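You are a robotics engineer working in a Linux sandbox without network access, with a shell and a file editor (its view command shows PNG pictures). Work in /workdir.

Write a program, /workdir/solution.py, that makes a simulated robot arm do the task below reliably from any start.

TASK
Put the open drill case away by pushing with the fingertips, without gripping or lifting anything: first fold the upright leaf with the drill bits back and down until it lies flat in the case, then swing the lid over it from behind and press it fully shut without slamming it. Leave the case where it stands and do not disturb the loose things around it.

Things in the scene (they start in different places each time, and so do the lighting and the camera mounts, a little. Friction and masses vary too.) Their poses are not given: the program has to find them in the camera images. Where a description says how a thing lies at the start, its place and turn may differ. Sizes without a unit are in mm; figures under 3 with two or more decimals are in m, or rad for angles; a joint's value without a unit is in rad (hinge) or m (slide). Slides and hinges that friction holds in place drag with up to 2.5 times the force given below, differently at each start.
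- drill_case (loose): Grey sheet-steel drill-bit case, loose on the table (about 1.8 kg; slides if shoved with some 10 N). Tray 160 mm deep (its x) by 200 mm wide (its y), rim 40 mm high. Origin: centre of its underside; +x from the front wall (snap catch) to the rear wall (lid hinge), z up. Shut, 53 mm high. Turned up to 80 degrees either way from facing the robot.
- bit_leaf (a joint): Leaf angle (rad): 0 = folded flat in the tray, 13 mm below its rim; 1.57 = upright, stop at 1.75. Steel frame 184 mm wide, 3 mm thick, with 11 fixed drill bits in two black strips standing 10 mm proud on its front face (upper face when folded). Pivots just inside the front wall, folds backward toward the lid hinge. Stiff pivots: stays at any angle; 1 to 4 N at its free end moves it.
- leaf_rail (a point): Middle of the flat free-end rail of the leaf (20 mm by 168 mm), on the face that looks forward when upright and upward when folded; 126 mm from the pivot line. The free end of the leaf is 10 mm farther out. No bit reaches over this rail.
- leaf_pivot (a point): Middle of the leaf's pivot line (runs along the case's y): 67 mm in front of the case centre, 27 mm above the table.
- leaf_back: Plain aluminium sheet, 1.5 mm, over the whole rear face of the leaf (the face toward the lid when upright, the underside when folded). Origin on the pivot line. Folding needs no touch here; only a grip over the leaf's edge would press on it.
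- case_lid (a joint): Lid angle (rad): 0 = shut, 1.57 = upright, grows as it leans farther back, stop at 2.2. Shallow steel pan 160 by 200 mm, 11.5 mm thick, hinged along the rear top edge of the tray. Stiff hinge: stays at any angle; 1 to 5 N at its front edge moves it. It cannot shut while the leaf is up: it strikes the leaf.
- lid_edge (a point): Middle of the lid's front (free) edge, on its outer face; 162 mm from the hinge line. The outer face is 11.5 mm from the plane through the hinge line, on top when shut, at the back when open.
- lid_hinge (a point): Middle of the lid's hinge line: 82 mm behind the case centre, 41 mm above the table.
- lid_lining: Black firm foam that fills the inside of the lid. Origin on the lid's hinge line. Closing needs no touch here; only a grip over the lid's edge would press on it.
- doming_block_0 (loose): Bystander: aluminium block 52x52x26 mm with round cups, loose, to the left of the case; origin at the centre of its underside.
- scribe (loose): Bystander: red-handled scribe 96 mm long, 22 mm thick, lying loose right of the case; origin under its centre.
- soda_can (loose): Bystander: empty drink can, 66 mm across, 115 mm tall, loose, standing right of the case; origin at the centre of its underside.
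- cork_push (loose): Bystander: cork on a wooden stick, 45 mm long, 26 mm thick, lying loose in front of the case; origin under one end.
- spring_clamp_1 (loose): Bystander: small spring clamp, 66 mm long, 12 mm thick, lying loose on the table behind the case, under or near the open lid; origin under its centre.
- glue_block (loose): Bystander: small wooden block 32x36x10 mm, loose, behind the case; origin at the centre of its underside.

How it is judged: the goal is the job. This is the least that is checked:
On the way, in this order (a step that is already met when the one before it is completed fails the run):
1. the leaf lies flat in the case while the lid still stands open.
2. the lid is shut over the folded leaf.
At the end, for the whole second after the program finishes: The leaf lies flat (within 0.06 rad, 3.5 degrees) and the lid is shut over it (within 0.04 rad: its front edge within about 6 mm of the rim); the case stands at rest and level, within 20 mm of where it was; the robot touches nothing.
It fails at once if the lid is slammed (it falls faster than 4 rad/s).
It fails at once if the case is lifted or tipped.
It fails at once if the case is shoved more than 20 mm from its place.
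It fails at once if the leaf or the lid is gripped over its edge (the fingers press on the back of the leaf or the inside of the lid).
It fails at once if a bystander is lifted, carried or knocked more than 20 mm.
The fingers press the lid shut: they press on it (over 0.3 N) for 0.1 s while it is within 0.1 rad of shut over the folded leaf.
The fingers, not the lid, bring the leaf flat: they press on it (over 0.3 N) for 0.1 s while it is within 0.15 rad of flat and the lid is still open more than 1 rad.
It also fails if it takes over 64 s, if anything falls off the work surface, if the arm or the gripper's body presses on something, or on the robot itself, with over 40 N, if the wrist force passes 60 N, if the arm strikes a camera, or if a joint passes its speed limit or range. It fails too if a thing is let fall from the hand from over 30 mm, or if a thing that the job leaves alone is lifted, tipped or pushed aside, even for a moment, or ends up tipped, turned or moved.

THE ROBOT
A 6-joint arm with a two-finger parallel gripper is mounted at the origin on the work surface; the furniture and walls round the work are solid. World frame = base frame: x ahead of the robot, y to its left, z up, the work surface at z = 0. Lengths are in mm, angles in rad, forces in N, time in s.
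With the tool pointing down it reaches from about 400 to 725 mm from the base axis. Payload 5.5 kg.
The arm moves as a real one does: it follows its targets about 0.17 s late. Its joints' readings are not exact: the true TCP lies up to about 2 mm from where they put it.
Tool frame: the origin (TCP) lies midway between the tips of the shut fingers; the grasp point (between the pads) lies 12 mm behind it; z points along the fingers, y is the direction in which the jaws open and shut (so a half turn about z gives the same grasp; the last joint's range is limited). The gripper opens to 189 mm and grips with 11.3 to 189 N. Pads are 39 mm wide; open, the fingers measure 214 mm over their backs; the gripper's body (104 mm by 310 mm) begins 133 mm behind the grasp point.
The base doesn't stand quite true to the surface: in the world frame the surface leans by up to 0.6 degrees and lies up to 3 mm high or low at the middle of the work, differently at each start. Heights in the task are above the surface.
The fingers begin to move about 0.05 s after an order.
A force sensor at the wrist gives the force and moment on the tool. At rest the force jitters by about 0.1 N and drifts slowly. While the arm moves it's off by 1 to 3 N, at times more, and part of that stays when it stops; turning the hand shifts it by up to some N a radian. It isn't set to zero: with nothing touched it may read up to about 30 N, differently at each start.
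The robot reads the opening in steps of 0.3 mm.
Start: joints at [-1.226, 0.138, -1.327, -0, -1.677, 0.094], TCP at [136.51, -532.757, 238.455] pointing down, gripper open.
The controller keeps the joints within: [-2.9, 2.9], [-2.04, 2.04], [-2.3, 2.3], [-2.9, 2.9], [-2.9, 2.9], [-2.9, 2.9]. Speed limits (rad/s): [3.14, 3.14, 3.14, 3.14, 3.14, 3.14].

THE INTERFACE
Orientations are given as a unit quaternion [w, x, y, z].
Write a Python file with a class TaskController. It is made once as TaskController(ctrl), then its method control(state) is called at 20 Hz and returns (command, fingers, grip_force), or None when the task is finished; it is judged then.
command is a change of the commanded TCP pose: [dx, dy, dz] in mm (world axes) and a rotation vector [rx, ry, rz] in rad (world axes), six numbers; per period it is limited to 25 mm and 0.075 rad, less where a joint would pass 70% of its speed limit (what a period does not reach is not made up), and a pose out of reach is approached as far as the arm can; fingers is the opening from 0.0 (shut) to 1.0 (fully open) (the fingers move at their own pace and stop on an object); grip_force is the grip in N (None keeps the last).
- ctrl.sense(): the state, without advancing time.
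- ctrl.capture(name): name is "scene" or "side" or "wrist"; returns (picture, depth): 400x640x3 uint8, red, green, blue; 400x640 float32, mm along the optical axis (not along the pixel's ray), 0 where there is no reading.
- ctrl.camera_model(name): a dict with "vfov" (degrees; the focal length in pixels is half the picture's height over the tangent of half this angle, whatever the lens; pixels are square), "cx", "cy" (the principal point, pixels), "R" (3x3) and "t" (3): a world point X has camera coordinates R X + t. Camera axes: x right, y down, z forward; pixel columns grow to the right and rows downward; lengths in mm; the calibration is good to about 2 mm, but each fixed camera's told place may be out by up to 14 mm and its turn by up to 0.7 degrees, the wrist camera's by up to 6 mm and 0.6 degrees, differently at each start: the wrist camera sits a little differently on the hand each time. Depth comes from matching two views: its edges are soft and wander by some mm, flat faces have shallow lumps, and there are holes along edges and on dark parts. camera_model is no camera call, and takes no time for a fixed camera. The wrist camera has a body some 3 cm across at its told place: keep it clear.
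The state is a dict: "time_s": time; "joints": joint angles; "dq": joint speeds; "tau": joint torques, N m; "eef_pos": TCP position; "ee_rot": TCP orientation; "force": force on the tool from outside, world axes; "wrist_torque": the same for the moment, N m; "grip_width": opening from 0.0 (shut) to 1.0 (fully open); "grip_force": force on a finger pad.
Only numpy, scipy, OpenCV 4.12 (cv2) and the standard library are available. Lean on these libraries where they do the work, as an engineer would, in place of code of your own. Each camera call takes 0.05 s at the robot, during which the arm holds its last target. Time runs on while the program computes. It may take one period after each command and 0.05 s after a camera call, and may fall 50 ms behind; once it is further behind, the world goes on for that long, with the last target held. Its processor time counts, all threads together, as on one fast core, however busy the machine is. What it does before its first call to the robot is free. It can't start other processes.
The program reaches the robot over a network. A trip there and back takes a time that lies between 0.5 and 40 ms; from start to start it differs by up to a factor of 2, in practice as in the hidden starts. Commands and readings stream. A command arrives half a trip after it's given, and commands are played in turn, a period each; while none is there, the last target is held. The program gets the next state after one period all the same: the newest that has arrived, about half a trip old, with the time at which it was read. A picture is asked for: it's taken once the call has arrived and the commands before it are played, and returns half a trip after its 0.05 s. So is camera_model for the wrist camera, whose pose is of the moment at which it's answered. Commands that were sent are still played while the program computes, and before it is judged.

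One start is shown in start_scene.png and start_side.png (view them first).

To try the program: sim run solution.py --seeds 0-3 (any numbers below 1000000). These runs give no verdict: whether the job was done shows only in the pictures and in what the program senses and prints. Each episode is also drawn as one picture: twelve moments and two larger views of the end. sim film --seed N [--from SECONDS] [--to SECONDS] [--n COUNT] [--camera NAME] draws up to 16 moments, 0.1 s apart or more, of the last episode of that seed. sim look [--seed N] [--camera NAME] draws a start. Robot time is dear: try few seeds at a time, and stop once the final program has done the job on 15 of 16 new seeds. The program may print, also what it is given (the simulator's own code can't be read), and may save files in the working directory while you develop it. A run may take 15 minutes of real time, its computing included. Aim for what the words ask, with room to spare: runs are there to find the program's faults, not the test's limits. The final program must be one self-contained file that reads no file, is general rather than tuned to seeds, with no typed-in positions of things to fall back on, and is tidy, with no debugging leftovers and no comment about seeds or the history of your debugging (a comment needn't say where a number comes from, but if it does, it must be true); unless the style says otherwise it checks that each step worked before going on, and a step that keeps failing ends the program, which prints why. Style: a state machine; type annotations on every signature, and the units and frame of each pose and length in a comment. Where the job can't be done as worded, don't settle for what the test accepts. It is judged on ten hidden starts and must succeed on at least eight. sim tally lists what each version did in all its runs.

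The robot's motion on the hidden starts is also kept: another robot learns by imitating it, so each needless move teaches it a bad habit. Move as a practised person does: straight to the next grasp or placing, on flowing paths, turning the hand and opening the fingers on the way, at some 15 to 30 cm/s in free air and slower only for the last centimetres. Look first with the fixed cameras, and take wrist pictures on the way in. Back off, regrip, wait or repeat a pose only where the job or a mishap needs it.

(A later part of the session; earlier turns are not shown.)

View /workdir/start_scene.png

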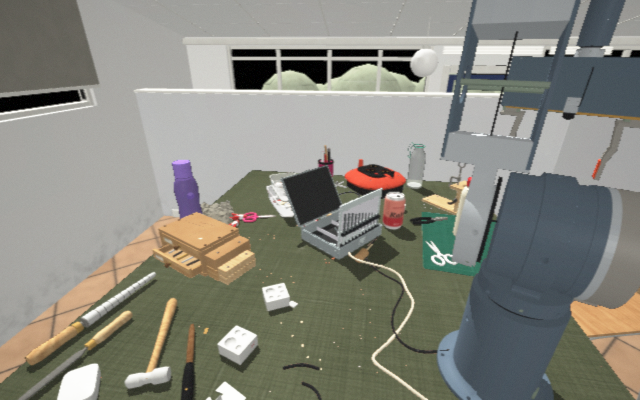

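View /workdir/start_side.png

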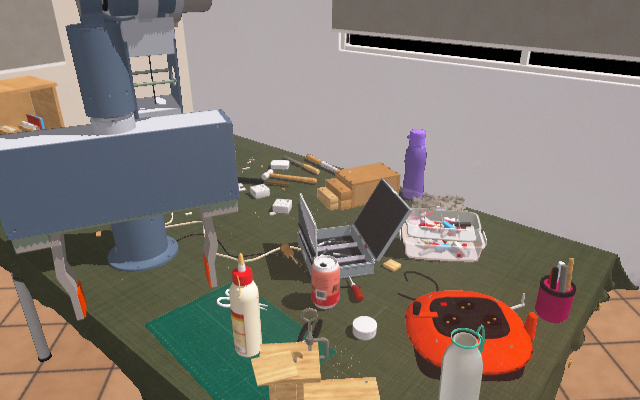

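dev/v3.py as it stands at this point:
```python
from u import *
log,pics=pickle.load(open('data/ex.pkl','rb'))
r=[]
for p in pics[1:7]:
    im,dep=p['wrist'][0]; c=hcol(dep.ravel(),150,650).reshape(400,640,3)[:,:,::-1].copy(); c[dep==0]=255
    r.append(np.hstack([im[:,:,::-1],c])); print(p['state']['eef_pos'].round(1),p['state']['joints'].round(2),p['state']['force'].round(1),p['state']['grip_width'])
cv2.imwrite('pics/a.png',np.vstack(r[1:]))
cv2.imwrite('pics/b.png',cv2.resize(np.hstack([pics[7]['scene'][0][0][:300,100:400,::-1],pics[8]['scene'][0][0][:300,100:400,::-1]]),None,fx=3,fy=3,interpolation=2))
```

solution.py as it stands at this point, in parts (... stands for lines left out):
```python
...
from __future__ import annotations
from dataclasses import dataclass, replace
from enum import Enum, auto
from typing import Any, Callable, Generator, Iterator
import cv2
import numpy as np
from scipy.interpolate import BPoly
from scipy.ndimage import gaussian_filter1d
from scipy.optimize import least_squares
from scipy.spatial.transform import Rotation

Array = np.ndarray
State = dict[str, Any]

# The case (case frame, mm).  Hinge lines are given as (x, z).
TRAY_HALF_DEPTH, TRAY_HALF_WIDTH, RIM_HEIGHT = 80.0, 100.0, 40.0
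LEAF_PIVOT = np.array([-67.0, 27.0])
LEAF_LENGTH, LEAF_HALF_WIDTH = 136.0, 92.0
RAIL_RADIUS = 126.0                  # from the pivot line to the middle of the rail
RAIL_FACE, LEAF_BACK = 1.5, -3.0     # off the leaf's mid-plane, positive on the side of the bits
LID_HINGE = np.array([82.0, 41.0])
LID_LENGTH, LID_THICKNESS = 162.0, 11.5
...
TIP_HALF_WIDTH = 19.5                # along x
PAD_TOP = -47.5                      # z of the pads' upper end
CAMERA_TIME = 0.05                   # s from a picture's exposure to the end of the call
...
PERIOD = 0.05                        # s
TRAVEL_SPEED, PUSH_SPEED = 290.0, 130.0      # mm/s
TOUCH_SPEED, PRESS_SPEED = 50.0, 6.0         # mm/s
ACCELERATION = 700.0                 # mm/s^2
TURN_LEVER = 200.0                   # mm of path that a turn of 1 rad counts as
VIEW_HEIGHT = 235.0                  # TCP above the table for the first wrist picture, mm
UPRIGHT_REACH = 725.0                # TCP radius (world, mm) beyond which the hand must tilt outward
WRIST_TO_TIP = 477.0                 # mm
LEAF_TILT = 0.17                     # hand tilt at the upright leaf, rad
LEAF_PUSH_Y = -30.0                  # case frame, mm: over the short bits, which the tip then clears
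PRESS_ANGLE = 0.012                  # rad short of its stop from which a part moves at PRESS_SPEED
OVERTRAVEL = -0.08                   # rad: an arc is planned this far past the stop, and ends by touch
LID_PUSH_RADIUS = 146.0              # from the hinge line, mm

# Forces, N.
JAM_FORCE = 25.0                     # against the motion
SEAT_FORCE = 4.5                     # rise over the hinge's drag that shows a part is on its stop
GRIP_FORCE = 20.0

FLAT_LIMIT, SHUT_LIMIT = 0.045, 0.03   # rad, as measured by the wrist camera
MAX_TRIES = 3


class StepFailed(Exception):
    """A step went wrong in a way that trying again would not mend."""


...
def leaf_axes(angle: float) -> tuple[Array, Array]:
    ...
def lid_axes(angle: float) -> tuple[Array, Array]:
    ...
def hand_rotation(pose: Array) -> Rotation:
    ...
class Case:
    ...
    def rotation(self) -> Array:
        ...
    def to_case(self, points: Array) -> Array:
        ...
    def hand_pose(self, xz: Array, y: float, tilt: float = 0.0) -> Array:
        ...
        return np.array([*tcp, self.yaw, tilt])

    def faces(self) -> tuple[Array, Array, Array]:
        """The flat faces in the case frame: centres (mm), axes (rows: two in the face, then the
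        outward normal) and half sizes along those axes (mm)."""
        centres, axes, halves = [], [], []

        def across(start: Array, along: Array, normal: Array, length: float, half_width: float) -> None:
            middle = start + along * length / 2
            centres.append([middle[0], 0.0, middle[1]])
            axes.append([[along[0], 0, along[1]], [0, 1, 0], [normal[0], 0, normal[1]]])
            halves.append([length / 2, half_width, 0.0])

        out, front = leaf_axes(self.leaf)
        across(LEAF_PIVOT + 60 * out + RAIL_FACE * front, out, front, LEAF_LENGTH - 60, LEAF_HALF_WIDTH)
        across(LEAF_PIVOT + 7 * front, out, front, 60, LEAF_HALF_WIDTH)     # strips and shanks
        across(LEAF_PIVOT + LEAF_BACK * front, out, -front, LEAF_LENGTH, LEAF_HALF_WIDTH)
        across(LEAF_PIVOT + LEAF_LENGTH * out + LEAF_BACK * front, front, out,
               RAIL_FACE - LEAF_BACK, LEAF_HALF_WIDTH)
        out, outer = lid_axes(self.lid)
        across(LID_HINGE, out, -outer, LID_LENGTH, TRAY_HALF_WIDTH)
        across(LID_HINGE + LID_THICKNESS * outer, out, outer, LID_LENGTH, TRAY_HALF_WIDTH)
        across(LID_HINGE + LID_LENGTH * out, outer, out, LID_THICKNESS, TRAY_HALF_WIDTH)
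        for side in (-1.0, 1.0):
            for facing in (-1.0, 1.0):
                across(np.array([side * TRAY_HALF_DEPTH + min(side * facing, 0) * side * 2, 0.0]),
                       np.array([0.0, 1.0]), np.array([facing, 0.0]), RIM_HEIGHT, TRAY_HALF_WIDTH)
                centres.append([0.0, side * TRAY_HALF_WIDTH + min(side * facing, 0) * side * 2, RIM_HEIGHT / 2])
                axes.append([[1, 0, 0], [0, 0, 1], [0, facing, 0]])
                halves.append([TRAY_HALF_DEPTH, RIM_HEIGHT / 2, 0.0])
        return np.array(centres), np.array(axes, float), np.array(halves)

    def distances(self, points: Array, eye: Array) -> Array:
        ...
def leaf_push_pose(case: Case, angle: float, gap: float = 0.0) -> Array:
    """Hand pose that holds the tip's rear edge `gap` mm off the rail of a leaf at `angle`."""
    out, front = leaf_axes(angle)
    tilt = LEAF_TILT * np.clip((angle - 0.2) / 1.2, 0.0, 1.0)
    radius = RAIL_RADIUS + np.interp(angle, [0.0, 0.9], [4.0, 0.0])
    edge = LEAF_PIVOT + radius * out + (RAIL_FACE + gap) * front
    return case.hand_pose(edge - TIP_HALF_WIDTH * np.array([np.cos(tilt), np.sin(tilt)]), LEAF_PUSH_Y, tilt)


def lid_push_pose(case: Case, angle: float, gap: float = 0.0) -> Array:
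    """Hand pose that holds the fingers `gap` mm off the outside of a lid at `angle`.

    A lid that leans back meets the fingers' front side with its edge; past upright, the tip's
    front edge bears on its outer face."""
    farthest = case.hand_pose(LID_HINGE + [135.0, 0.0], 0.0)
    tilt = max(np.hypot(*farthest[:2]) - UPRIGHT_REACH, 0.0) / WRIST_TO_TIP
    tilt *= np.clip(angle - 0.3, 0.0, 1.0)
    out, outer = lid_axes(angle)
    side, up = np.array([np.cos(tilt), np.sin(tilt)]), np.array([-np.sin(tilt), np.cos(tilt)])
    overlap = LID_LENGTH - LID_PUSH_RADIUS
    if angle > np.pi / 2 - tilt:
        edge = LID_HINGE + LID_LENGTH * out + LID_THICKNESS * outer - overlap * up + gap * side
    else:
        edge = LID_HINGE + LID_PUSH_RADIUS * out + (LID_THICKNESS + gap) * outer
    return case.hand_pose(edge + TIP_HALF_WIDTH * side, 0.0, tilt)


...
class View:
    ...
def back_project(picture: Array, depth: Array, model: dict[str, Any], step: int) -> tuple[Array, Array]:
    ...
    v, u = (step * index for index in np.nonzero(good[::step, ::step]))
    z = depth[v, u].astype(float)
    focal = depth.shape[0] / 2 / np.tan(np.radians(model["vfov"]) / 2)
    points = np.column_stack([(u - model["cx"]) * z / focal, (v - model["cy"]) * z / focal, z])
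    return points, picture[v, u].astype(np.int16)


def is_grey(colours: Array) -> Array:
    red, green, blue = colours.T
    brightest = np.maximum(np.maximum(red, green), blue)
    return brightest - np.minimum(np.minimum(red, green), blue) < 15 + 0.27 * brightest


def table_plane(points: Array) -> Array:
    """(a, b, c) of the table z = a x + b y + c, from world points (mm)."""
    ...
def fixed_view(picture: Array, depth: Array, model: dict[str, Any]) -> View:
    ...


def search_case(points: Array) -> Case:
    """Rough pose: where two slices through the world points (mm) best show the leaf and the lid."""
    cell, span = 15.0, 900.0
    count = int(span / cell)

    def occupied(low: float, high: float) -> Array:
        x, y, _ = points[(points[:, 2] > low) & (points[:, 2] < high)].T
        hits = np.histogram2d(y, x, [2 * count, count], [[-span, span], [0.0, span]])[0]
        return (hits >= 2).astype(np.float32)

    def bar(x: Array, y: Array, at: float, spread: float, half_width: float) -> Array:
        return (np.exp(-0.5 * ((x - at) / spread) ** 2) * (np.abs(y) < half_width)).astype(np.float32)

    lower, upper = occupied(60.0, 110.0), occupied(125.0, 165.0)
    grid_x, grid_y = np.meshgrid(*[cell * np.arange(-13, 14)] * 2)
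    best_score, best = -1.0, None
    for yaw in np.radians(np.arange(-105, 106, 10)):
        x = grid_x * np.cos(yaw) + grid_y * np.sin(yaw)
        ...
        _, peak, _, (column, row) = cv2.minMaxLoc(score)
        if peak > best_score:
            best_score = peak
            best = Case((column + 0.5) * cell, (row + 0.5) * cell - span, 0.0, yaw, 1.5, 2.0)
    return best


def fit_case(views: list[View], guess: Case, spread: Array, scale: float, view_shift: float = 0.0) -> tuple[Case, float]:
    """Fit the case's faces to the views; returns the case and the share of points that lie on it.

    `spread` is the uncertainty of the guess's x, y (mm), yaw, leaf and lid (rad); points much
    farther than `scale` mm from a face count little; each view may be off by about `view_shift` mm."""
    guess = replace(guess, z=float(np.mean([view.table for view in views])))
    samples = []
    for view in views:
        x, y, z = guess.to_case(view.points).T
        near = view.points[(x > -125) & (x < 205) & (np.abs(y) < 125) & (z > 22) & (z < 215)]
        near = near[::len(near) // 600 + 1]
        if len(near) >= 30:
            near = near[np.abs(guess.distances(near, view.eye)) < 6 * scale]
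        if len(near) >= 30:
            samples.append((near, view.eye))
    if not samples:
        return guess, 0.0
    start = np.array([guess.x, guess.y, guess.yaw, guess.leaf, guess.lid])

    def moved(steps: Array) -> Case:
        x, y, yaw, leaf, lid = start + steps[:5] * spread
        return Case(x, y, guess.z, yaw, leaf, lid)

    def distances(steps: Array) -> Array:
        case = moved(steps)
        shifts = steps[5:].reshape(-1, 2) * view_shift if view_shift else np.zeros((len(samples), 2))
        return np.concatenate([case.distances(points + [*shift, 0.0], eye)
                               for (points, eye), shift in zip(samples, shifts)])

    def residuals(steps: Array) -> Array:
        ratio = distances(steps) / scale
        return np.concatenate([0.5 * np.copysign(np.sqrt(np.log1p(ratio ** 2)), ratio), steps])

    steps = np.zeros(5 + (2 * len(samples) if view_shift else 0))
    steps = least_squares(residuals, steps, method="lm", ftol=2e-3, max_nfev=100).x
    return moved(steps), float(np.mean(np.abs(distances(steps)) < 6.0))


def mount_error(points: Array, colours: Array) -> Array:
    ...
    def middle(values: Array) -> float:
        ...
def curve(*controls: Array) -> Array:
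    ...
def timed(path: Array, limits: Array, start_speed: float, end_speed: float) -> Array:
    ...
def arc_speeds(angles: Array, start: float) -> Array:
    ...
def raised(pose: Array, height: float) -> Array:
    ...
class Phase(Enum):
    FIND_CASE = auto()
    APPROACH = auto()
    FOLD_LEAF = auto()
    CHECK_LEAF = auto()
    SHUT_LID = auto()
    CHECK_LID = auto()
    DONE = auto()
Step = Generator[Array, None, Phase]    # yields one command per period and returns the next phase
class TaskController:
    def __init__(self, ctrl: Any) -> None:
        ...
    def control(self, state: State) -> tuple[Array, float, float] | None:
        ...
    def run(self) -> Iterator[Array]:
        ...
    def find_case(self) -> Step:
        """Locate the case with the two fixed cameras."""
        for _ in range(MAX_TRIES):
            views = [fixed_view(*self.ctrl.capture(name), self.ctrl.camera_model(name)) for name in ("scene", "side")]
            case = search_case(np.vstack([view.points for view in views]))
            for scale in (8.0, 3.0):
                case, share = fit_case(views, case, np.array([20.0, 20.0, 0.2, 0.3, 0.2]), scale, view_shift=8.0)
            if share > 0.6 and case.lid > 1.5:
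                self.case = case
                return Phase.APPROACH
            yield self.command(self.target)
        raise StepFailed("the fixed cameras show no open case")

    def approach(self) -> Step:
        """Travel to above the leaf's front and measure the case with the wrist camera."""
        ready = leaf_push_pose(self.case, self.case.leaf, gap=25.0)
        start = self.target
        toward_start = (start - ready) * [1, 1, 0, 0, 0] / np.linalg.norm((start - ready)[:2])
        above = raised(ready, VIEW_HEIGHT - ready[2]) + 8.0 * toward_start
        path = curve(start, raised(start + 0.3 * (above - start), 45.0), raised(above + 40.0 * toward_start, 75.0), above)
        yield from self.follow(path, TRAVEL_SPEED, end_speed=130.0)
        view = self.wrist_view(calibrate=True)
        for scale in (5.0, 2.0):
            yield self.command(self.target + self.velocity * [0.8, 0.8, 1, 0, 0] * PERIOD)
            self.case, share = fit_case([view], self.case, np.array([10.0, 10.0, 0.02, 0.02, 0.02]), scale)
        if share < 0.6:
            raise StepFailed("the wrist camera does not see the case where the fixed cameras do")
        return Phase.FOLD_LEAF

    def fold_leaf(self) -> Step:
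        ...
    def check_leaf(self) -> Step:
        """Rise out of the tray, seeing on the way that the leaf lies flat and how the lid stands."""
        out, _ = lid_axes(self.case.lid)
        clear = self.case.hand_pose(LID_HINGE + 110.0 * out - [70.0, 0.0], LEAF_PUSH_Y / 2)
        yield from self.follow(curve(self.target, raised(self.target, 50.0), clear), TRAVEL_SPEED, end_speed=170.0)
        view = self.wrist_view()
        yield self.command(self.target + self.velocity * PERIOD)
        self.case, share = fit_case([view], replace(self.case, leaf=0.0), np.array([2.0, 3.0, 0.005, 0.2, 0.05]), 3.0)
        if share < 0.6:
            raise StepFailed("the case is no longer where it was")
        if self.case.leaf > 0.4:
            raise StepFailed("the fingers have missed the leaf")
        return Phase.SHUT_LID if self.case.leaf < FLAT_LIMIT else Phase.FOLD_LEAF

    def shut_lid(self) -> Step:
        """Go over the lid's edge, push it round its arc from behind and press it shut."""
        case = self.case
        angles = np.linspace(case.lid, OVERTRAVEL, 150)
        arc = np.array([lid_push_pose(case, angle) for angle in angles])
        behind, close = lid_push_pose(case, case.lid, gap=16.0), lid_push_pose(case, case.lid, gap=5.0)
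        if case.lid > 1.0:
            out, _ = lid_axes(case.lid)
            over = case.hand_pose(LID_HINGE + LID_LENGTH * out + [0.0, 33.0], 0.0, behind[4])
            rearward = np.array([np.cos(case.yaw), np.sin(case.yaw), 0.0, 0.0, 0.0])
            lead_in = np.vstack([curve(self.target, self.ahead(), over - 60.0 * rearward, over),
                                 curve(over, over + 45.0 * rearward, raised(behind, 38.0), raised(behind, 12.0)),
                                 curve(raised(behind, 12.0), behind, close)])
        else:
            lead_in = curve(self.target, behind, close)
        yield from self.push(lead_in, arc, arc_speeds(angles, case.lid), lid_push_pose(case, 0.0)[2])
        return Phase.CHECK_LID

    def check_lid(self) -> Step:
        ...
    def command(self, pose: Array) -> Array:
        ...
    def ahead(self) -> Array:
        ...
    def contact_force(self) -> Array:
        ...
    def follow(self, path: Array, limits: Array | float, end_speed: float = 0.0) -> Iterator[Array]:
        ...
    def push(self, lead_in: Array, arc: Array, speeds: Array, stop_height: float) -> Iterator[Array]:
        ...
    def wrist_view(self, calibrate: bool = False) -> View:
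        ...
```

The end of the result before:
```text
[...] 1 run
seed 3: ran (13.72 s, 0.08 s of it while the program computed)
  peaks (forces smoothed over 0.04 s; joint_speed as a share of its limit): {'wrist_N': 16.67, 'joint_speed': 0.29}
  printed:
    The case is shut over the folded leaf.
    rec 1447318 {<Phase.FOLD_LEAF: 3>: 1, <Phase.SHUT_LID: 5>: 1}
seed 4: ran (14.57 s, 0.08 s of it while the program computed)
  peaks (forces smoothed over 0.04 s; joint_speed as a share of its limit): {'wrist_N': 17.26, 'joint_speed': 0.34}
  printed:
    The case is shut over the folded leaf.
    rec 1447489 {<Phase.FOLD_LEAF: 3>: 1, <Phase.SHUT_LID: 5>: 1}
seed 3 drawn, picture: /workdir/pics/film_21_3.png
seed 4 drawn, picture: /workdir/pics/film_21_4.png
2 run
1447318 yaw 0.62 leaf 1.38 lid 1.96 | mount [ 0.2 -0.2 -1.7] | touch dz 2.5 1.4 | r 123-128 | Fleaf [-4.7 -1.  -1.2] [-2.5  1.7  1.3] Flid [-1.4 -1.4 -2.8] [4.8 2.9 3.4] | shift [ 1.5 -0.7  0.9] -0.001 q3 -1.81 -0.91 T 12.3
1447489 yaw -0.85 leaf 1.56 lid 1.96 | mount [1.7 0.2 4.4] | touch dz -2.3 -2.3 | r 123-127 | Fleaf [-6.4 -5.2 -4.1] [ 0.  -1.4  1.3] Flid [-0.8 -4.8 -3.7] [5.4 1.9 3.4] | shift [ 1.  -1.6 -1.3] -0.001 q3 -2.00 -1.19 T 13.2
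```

```bash
cd /workdir; python3 - <<'E'
s=open('solution.py').read()
i=s.index("        for side in (-1.0, 1.0):"); j=s.index("        return np.array(centres)")
s=s[:i]+'''        for side in (-1.0, 1.0):
            for facing, inset in ((side, 0.0), (-side, WALL_THICKNESS)):    # outside and inside of a wall
                across(np.array([side * (TRAY_HALF_DEPTH - inset), 0.0]), np.array([0.0, 1.0]),
                       np.array([facing, 0.0]), RIM_HEIGHT, TRAY_HALF_WIDTH)
                centres.append([0.0, side * (TRAY_HALF_WIDTH - inset), RIM_HEIGHT / 2])
                axes.append([[1, 0, 0], [0, 0, 1], [0, facing, 0]])
                halves.append([TRAY_HALF_DEPTH, RIM_HEIGHT / 2, 0.0])
'''+s[j:]
def rep(a,b):
    global s
    assert s.count(a)==1,(s.count(a),a); s=s.replace(a,b)
rep("TRAY_HALF_DEPTH, TRAY_HALF_WIDTH, RIM_HEIGHT = 80.0, 100.0, 40.0","TRAY_HALF_DEPTH, TRAY_HALF_WIDTH, RIM_HEIGHT, WALL_THICKNESS = 80.0, 100.0, 40.0, 2.0")
rep("half_width: float) -> None:\n",'half_width: float) -> None:\n            """Add a face that spans the case\'s y, from its (x, z) section (case frame, mm)."""\n')
rep("high: float) -> Array:\n",'high: float) -> Array:\n        """Plan-view cells that hold points between two heights above the table, mm."""\n')
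rep("spread: float, half_width: float) -> Array:\n",'spread: float, half_width: float) -> Array:\n        """Plan-view template of a plate that crosses the case at x = `at` (case frame, mm)."""\n')
rep("def is_grey(colours: Array) -> Array:\n",'def is_grey(colours: Array) -> Array:\n    """Which RGB colours could be the case\'s steel or its black foam."""\n')
rep("def fit_case(views: list[View], guess: Case, spread: Array, scale: float, view_shift: float = 0.0) -> tuple[Case, float]:","def fit_case(views: list[View], guess: Case, spread: Array, scale: float,\n             view_shift: float = 0.0) -> tuple[Case, float]:")
rep("MAX_TRIES = 3","MIN_SHARE = 0.6                        # of the points near the case that a fit must explain\nMAX_TRIES = 3")
s=s.replace("share > 0.6","share > MIN_SHARE").replace("share < 0.6","share < MIN_SHARE")
rep("        ready = leaf_push_pose","        # Hand poses, world: `ready` before the rail, and `above` it, where the picture is taken.\n        ready = leaf_push_pose")
rep("        behind, close =","        # Hand poses, world: `over` the lid's edge and catch, `behind` the lid, and `close` to it.\n        behind, close =")
rep("        clear = self.case.hand_pose(LID_HINGE + 110.0 * out - [70.0, 0.0], LEAF_PUSH_Y / 2)","        # Hand pose, world: 70 mm before the lid's inside.\n        clear = self.case.hand_pose(LID_HINGE + 110.0 * out - [70.0, 0.0], LEAF_PUSH_Y / 2)")
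rep("    farthest = case","    # The hand tilts outward only as much as the reach behind a wide-open lid needs.\n    farthest = case")
rep("    tilt = LEAF_TILT *","    # Tilted at first, so that the tip's edge leads; upright at the end, to lie flat on the rail.\n    tilt = LEAF_TILT *")
rep("        for scale in (5.0, 2.0):\n","        for scale in (5.0, 2.0):    # the hand keeps coming down between the two fits\n")
open('solution.py','w').write(s)
E
cat solution.py | sed -n '20,70p;300,480p'; awk 'length>120' solution.py
```

```bash
cd /workdir; sim run solution.py --seeds 100-107
```

```text
from scipy.optimize import least_squares
from scipy.spatial.transform import Rotation

Array = np.ndarray
State = dict[str, Any]

# The case (case frame, mm).  Hinge lines are given as (x, z).
TRAY_HALF_DEPTH, TRAY_HALF_WIDTH, RIM_HEIGHT, WALL_THICKNESS = 80.0, 100.0, 40.0, 2.0
LEAF_PIVOT = np.array([-67.0, 27.0])
LEAF_LENGTH, LEAF_HALF_WIDTH = 136.0, 92.0
RAIL_RADIUS = 126.0                  # from the pivot line to the middle of the rail
RAIL_FACE, LEAF_BACK = 1.5, -3.0     # off the leaf's mid-plane, positive on the side of the bits
LID_HINGE = np.array([82.0, 41.0])
LID_LENGTH, LID_THICKNESS = 162.0, 11.5

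# The hand (tool frame, mm).
TIP_HALF_WIDTH = 19.5                # along x
PAD_TOP = -47.5                      # z of the pads' upper end
CAMERA_TIME = 0.05                   # s from a picture's exposure to the end of the call

# Motion.
PERIOD = 0.05                        # s
TRAVEL_SPEED, PUSH_SPEED = 290.0, 130.0      # mm/s
TOUCH_SPEED, PRESS_SPEED = 50.0, 6.0         # mm/s
ACCELERATION = 700.0                 # mm/s^2
TURN_LEVER = 200.0                   # mm of path that a turn of 1 rad counts as
VIEW_HEIGHT = 235.0                  # TCP above the table for the first wrist picture, mm
UPRIGHT_REACH = 725.0                # TCP radius (world, mm) beyond which the hand must tilt outward
WRIST_TO_TIP = 477.0                 # mm
LEAF_TILT = 0.17                     # hand tilt at the upright leaf, rad
LEAF_PUSH_Y = -30.0                  # case frame, mm: over the short bits, which the tip then clears
PRESS_ANGLE = 0.012                  # rad short of its stop from which a part moves at PRESS_SPEED
OVERTRAVEL = -0.08                   # rad: an arc is planned this far past the stop, and ends by touch
LID_PUSH_RADIUS = 146.0              # from the hinge line, mm

# Forces, N.
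JAM_FORCE = 25.0                     # against the motion
SEAT_FORCE = 4.5                     # rise over the hinge's drag that shows a part is on its stop
GRIP_FORCE = 20.0

FLAT_LIMIT, SHUT_LIMIT = 0.045, 0.03   # rad, as measured by the wrist camera
MIN_SHARE = 0.6                        # of the points near the case that a fit must explain
MAX_TRIES = 3


class StepFailed(Exception):
    """A step went wrong in a way that trying again would not mend."""


# ---------------------------------------------------------------------------- geometry


    steps = np.zeros(5 + (2 * len(samples) if view_shift else 0))
    steps = least_squares(residuals, steps, method="lm", ftol=2e-3, max_nfev=100).x
    return moved(steps), float(np.mean(np.abs(distances(steps)) < 6.0))


def mount_error(points: Array, colours: Array) -> Array:
    """How far (tool frame, mm) the wrist camera sees the shut fingers from where they are:
    x from their side, y and z from the orange pads, and 0 for what cannot be made out."""
    def middle(values: Array) -> float:
        return float(np.median(values)) if len(values) >= 8 else 0.0

    x, y, z = points.T
    red, green, blue = colours.T
    fingers = (np.abs(x) < 32) & (np.abs(y) < 30) & (z > -100) & (z < -25)
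    pads = fingers & (red > 1.8 * green) & (red > 2.2 * blue)
    error_x = middle(x[fingers & ~pads & (x > 8) & (z < -60)] - TIP_HALF_WIDTH)
    pad_tops = pads & (x - error_x > -5.5) & (x - error_x < 13.5)
    return np.array([error_x, middle(y[pads]), middle(z[pad_tops] - PAD_TOP)])


# ---------------------------------------------------------------------------- paths

def curve(*controls: Array) -> Array:
    """Hand poses along the Bezier curve with these control poses."""
    return BPoly(np.array(controls)[:, None, :], [0.0, 1.0])(np.linspace(0.0, 1.0, 80))


def timed(path: Array, limits: Array, start_speed: float, end_speed: float) -> Array:
    """Hand poses one period apart along a path, with its corners rounded, within the speed
    `limits` (mm/s, one for each pose of the path) and the acceleration limit."""
    weights = np.array([1.0, 1.0, 1.0, TURN_LEVER, TURN_LEVER])
    along = np.concatenate([[0.0], np.cumsum(np.linalg.norm(np.diff(path, axis=0) * weights, axis=1))])
    if along[-1] < 0.5:
        return path[-1:]
    stations = np.linspace(0.0, along[-1], int(along[-1]) + 3)
    step = stations[1]
    poses = np.column_stack([np.interp(stations, along, column) for column in path.T])
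    padded = np.pad(poses, ((16, 16), (0, 0)), mode="reflect", reflect_type="odd")
    poses = gaussian_filter1d(padded, 3.0, axis=0)[16:-16]
    bend = np.linalg.norm(np.gradient(np.gradient(poses[:, :3], step, axis=0), step, axis=0), axis=1)
    squared = np.minimum(np.interp(stations, along, limits) ** 2, ACCELERATION / np.maximum(bend, 1e-6))
    squared[0], squared[-1] = start_speed ** 2, min(squared[-1], end_speed ** 2)
    ramp = 2 * ACCELERATION * stations
    squared = np.minimum.accumulate(squared - ramp) + ramp
    squared = np.minimum.accumulate((squared + ramp)[::-1])[::-1] - ramp
    speed = np.sqrt(np.maximum(squared, 1.0))
    times = np.concatenate([[0.0], np.cumsum(2 * step / (speed[1:] + speed[:-1]))])
    ticks = np.linspace(0.0, times[-1], max(round(times[-1] / PERIOD), 1) + 1)[1:]
    return np.column_stack([np.interp(ticks, times, column) for column in poses.T])


def arc_speeds(angles: Array, start: float) -> Array:
    """Speed limits (mm/s) along the arc of a part that stands at angle `start`: slow as the
    fingers meet the part, and slow again as it nears its stop."""
    return np.minimum(np.interp(angles, [PRESS_ANGLE, 0.2], [PRESS_SPEED, PUSH_SPEED]),
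                      np.interp(angles, [start - 0.2, start - 0.05], [PUSH_SPEED, TOUCH_SPEED]))


def raised(pose: Array, height: float) -> Array:
    """The hand pose `height` mm higher."""
    return pose + [0.0, 0.0, height, 0.0, 0.0]


# ---------------------------------------------------------------------------- the task

class Phase(Enum):
    FIND_CASE = auto()
    APPROACH = auto()
    FOLD_LEAF = auto()
    CHECK_LEAF = auto()
    SHUT_LID = auto()
    CHECK_LID = auto()
    DONE = auto()


Step = Generator[Array, None, Phase]    # yields one command per period and returns the next phase


class TaskController:
    def __init__(self, ctrl: Any) -> None:
        self.ctrl = ctrl
        self.state: State = ctrl.sense()
        rotation = Rotation.from_quat(self.state["ee_rot"], scalar_first=True)
        yaw, pitch, _ = rotation.as_euler("ZYX")
        self.target = np.array([*self.state["eef_pos"], yaw, -pitch])    # commanded hand pose, world
        self.velocity = np.zeros(5)                                      # of the target, per s
        self.free_force = np.array(self.state["force"])                  # reading with nothing touched, world
        self.wrist = ctrl.camera_model("wrist")
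        self.camera_axes = self.wrist["R"] @ rotation.as_matrix()        # rows: camera axes, tool frame
        self.camera_place = rotation.inv().apply(                        # tool frame, mm
            -self.wrist["R"].T @ self.wrist["t"] - self.state["eef_pos"])
        self.case: Case | None = None
        self.tries = {Phase.FOLD_LEAF: 0, Phase.SHUT_LID: 0}
        self.commands = self.run()

    def control(self, state: State) -> tuple[Array, float, float] | None:
        self.state = state
        command = next(self.commands, None)
        return None if command is None else (command, 0.0, GRIP_FORCE)

    def run(self) -> Iterator[Array]:
        steps: dict[Phase, Callable[[], Step]] = {
            Phase.FIND_CASE: self.find_case, Phase.APPROACH: self.approach,
            Phase.FOLD_LEAF: self.fold_leaf, Phase.CHECK_LEAF: self.check_leaf,
            Phase.SHUT_LID: self.shut_lid, Phase.CHECK_LID: self.check_lid}
        phase = Phase.FIND_CASE
        try:
            while phase is not Phase.DONE:
                if phase in self.tries:
                    if self.tries[phase] == MAX_TRIES:
                        raise StepFailed(f"no success in {MAX_TRIES} tries")
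                    self.tries[phase] += 1
                phase = yield from steps[phase]()
            print("The case is shut over the folded leaf.")
        except StepFailed as reason:
            print(f"Stopped in {phase.name}: {reason}")

    # ------------------------------------------------------------------------ steps

    def find_case(self) -> Step:
        """Locate the case with the two fixed cameras."""
        for _ in range(MAX_TRIES):
            views = [fixed_view(*self.ctrl.capture(name), self.ctrl.camera_model(name)) for name in ("scene", "side")]
            case = search_case(np.vstack([view.points for view in views]))
            for scale in (8.0, 3.0):
                case, share = fit_case(views, case, np.array([20.0, 20.0, 0.2, 0.3, 0.2]), scale, view_shift=8.0)
            if share > MIN_SHARE and case.lid > 1.5:
                self.case = case
                return Phase.APPROACH
            yield self.command(self.target)
        raise StepFailed("the fixed cameras show no open case")

    def approach(self) -> Step:
        """Travel to above the leaf's front and measure the case with the wrist camera."""
        # Hand poses, world: `ready` before the rail, and `above` it, where the picture is taken.
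        ready = leaf_push_pose(self.case, self.case.leaf, gap=25.0)
        start = self.target
        toward_start = (start - ready) * [1, 1, 0, 0, 0] / np.linalg.norm((start - ready)[:2])
        above = raised(ready, VIEW_HEIGHT - ready[2]) + 8.0 * toward_start
        path = curve(start, raised(start + 0.3 * (above - start), 45.0), raised(above + 40.0 * toward_start, 75.0), above)
        yield from self.follow(path, TRAVEL_SPEED, end_speed=130.0)
        view = self.wrist_view(calibrate=True)
        for scale in (5.0, 2.0):    # the hand keeps coming down between the two fits
            yield self.command(self.target + self.velocity * [0.8, 0.8, 1, 0, 0] * PERIOD)
            self.case, share = fit_case([view], self.case, np.array([10.0, 10.0, 0.02, 0.02, 0.02]), scale)
        if share < MIN_SHARE:
            raise StepFailed("the wrist camera does not see the case where the fixed cameras do")
        return Phase.FOLD_LEAF

    def fold_leaf(self) -> Step:
        """Come down before the rail, push it round its arc and press it onto its stop."""
        case = self.case
        angles = np.linspace(case.leaf + 0.09, OVERTRAVEL, 150)
        arc = np.array([leaf_push_pose(case, angle) for angle in angles])
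        lead_in = curve(self.target, self.ahead(), leaf_push_pose(case, angles[0], gap=25.0), arc[0])
        yield from self.push(lead_in, arc, arc_speeds(angles, case.leaf), leaf_push_pose(case, 0.0)[2])
        return Phase.CHECK_LEAF

    def check_leaf(self) -> Step:
        """Rise out of the tray, seeing on the way that the leaf lies flat and how the lid stands."""
        out, _ = lid_axes(self.case.lid)
        # Hand pose, world: 70 mm before the lid's inside.
        clear = self.case.hand_pose(LID_HINGE + 110.0 * out - [70.0, 0.0], LEAF_PUSH_Y / 2)
        yield from self.follow(curve(self.target, raised(self.target, 50.0), clear), TRAVEL_SPEED, end_speed=170.0)
        view = self.wrist_view()
        yield self.command(self.target + self.velocity * PERIOD)
        self.case, share = fit_case([view], replace(self.case, leaf=0.0), np.array([2.0, 3.0, 0.005, 0.2, 0.05]), 3.0)
        if share < MIN_SHARE:
            raise StepFailed("the case is no longer where it was")
        if self.case.leaf > 0.4:
            raise StepFailed("the fingers have missed the leaf")
        return Phase.SHUT_LID if self.case.leaf < FLAT_LIMIT else Phase.FOLD_LEAF

    def shut_lid(self) -> Step:
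        """Go over the lid's edge, push it round its arc from behind and press it shut."""
        case = self.case
        angles = np.linspace(case.lid, OVERTRAVEL, 150)
        arc = np.array([lid_push_pose(case, angle) for angle in angles])
        # Hand poses, world: `over` the lid's edge and catch, `behind` the lid, and `close` to it.
        behind, close = lid_push_pose(case, case.lid, gap=16.0), lid_push_pose(case, case.lid, gap=5.0)
        path = curve(start, raised(start + 0.3 * (above - start), 45.0), raised(above + 40.0 * toward_start, 75.0), above)
```

```text
seed 100: ran (14.95 s, 0.07 s of it while the program computed)
  peaks (forces smoothed over 0.04 s; joint_speed as a share of its limit): {'wrist_N': 19.98, 'joint_speed': 0.32}
  printed:
    The case is shut over the folded leaf.
seed 101: ran (14.37 s, 0.08 s of it while the program computed)
  peaks (forces smoothed over 0.04 s; joint_speed as a share of its limit): {'wrist_N': 19.04, 'joint_speed': 0.35}
  printed:
    The case is shut over the folded leaf.
seed 102: ran (14.34 s, 0.07 s of it while the program computed)
  peaks (forces smoothed over 0.04 s; joint_speed as a share of its limit): {'wrist_N': 20.13, 'joint_speed': 0.34}
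  printed:
    The case is shut over the folded leaf.
seed 103: ran (14.37 s, 0.07 s of it while the program computed)
  peaks (forces smoothed over 0.04 s; joint_speed as a share of its limit): {'wrist_N': 21.48, 'joint_speed': 0.34}
  printed:
    The case is shut over the folded leaf.
seed 104: ran (13.98 s, 0.08 s of it while the program computed)
  peaks (forces smoothed over 0.04 s; joint_speed as a share of its limit): {'wrist_N': 19.06, 'joint_speed': 0.3}
  printed:
    The case is shut over the folded leaf.
seed 105: ran (14.18 s, 0.08 s of it while the program computed)
  peaks (forces smoothed over 0.04 s; joint_speed as a share of its limit): {'wrist_N': 20.73, 'joint_speed': 0.31}
  printed:
    The case is shut over the folded leaf.
seed 106: ran (14.52 s, 0.07 s of it while the program computed)
  peaks (forces smoothed over 0.04 s; joint_speed as a share of its limit): {'wrist_N': 18.56, 'joint_speed': 0.27}
  printed:
    The case is shut over the folded leaf.
seed 107: ran (13.47 s, 0.07 s of it while the program computed)
  peaks (forces smoothed over 0.04 s; joint_speed as a share of its limit): {'wrist_N': 14.46, 'joint_speed': 0.24}
  printed:
    The case is shut over the folded leaf.
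seed 100 drawn, picture: /workdir/pics/film_29_100.png
seed 101 drawn, picture: /workdir/pics/film_29_101.png
seed 102 drawn, picture: /workdir/pics/film_29_102.png
seed 103 drawn, picture: /workdir/pics/film_29_103.png
seed 104 drawn, picture: /workdir/pics/film_29_104.png
seed 105 drawn, picture: /workdir/pics/film_29_105.png
seed 106 drawn, picture: /workdir/pics/film_29_106.png
seed 107 drawn, picture: /workdir/pics/film_29_107.png
8 run
```

```bash
cd /workdir; cat > dev/mos.py <<'E'
import cv2,sys,glob,numpy as np
r=[]
for s in sys.argv[1:]:
    im=cv2.imread(sorted(glob.glob(f'pics/film_*_{s}.png'))[-1])
    a=cv2.resize(im[90:170,115:215],(375,300),interpolation=2); b=cv2.resize(im[540:620,1015:1115],(375,300),interpolation=2)
    t=np.hstack([a,b,cv2.resize(im[675:,:600],(400,300)),cv2.resize(im[845:1045,780:1080],(450,300))]); t=cv2.convertScaleAbs(t,alpha=1.4)
    cv2.putText(t,s,(5,20),0,.7,(0,255,255),2); r.append(cv2.resize(t,None,fx=.75,fy=.75))
cv2.imwrite('pics/a.png',np.vstack(r))
E
python3 dev/mos.py 100 101 102 103 104 105 106 107; sim film --seed 103 --from 6.6 --to 11.1 --n 16 --camera side; sim tally | tail -4
```

View /workdir/pics/a.png

```text
picture: /workdir/pics/part_1_103.png
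version 4, dev/wrap.py: 1 runs, on seeds 1; peak wrist force 40 N, highest fall 0 mm, largest shift of a thing to be left alone 0 mm
version 5, dev/wrap.py: 8 runs, on seeds 3-4,6,10-14; peak wrist force 22 N, highest fall 0 mm, largest shift of a thing to be left alone 1 mm
version 6, dev/fault.py: 1 runs, on seeds 2; peak wrist force 18 N, highest fall 0 mm, largest shift of a thing to be left alone 0 mm
version 7, solution.py as it stands: 8 runs, on seeds 100-107; peak wrist force 22 N, highest fall 0 mm, largest shift of a thing to be left alone 1 mm
```

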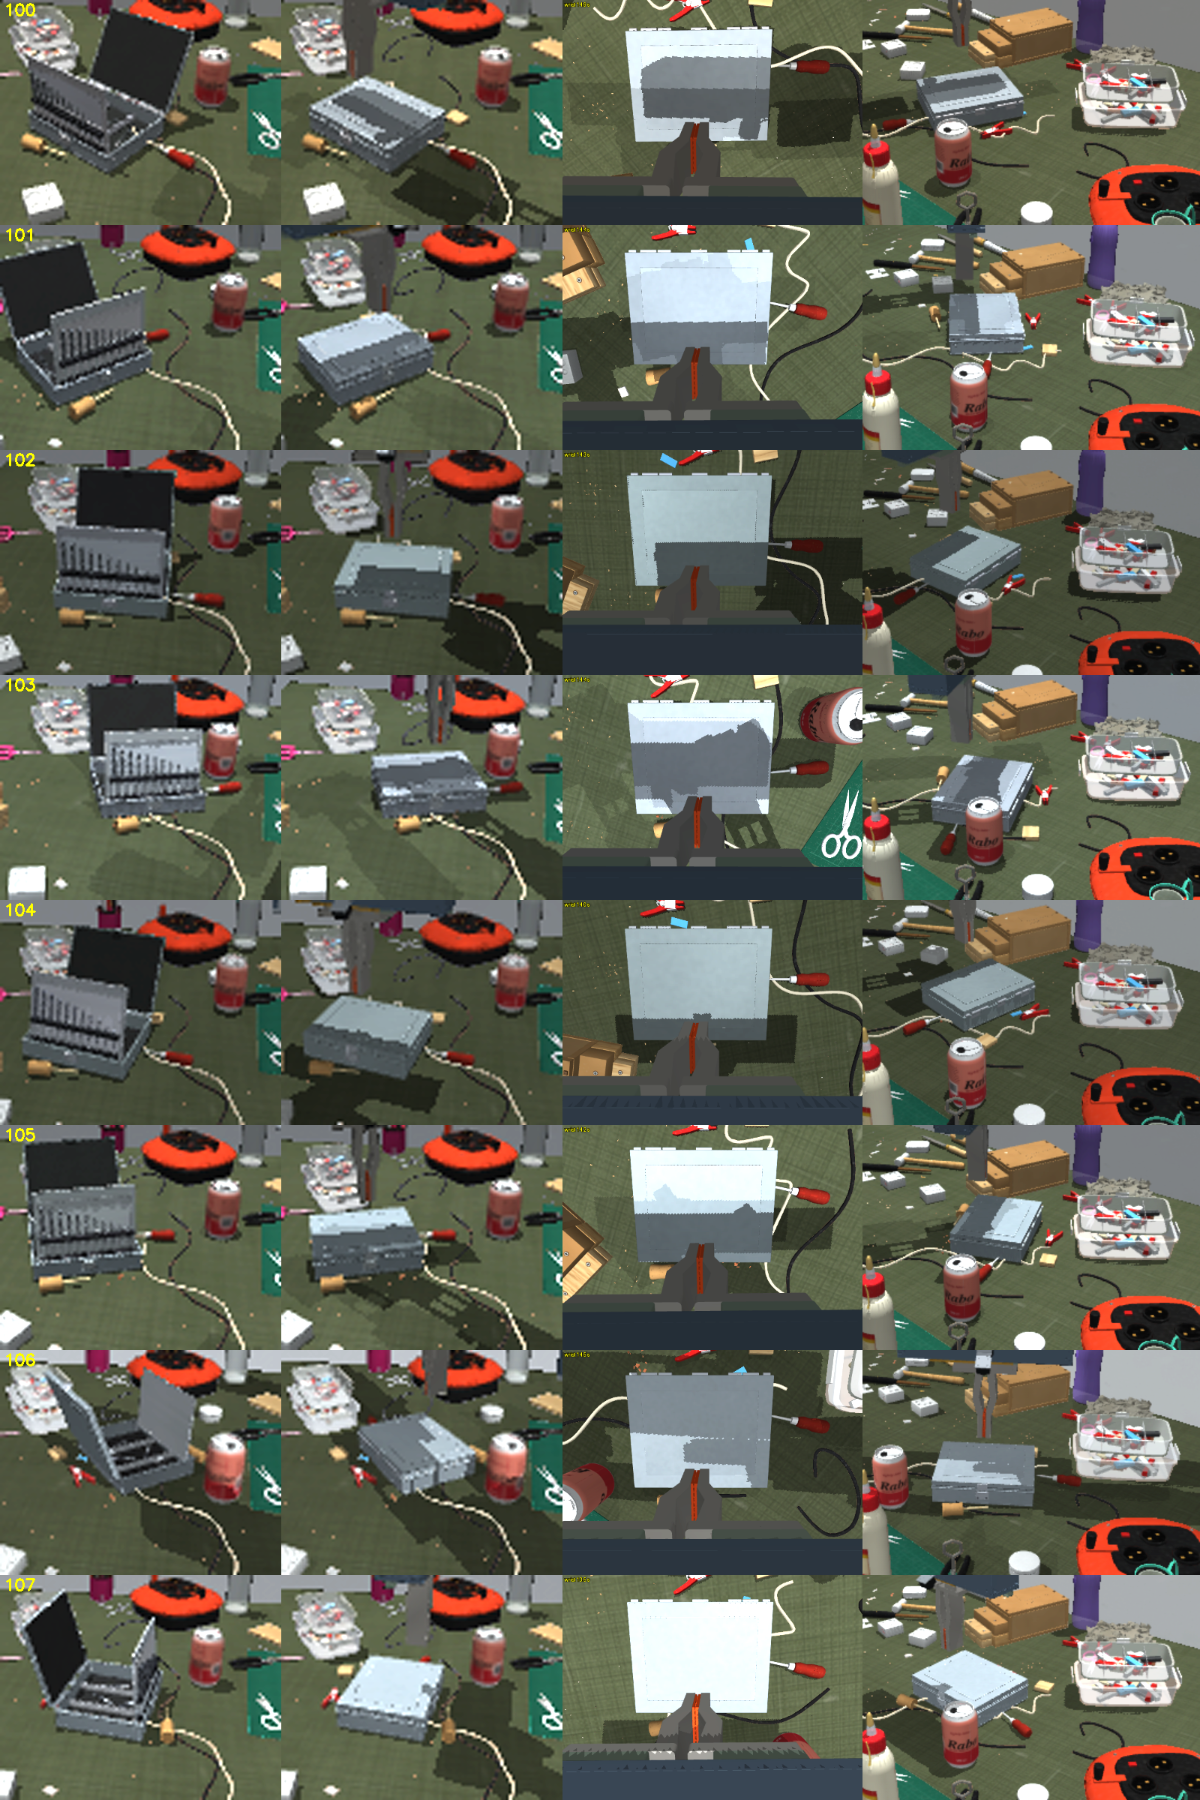

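View /workdir/pics/part_1_103.png

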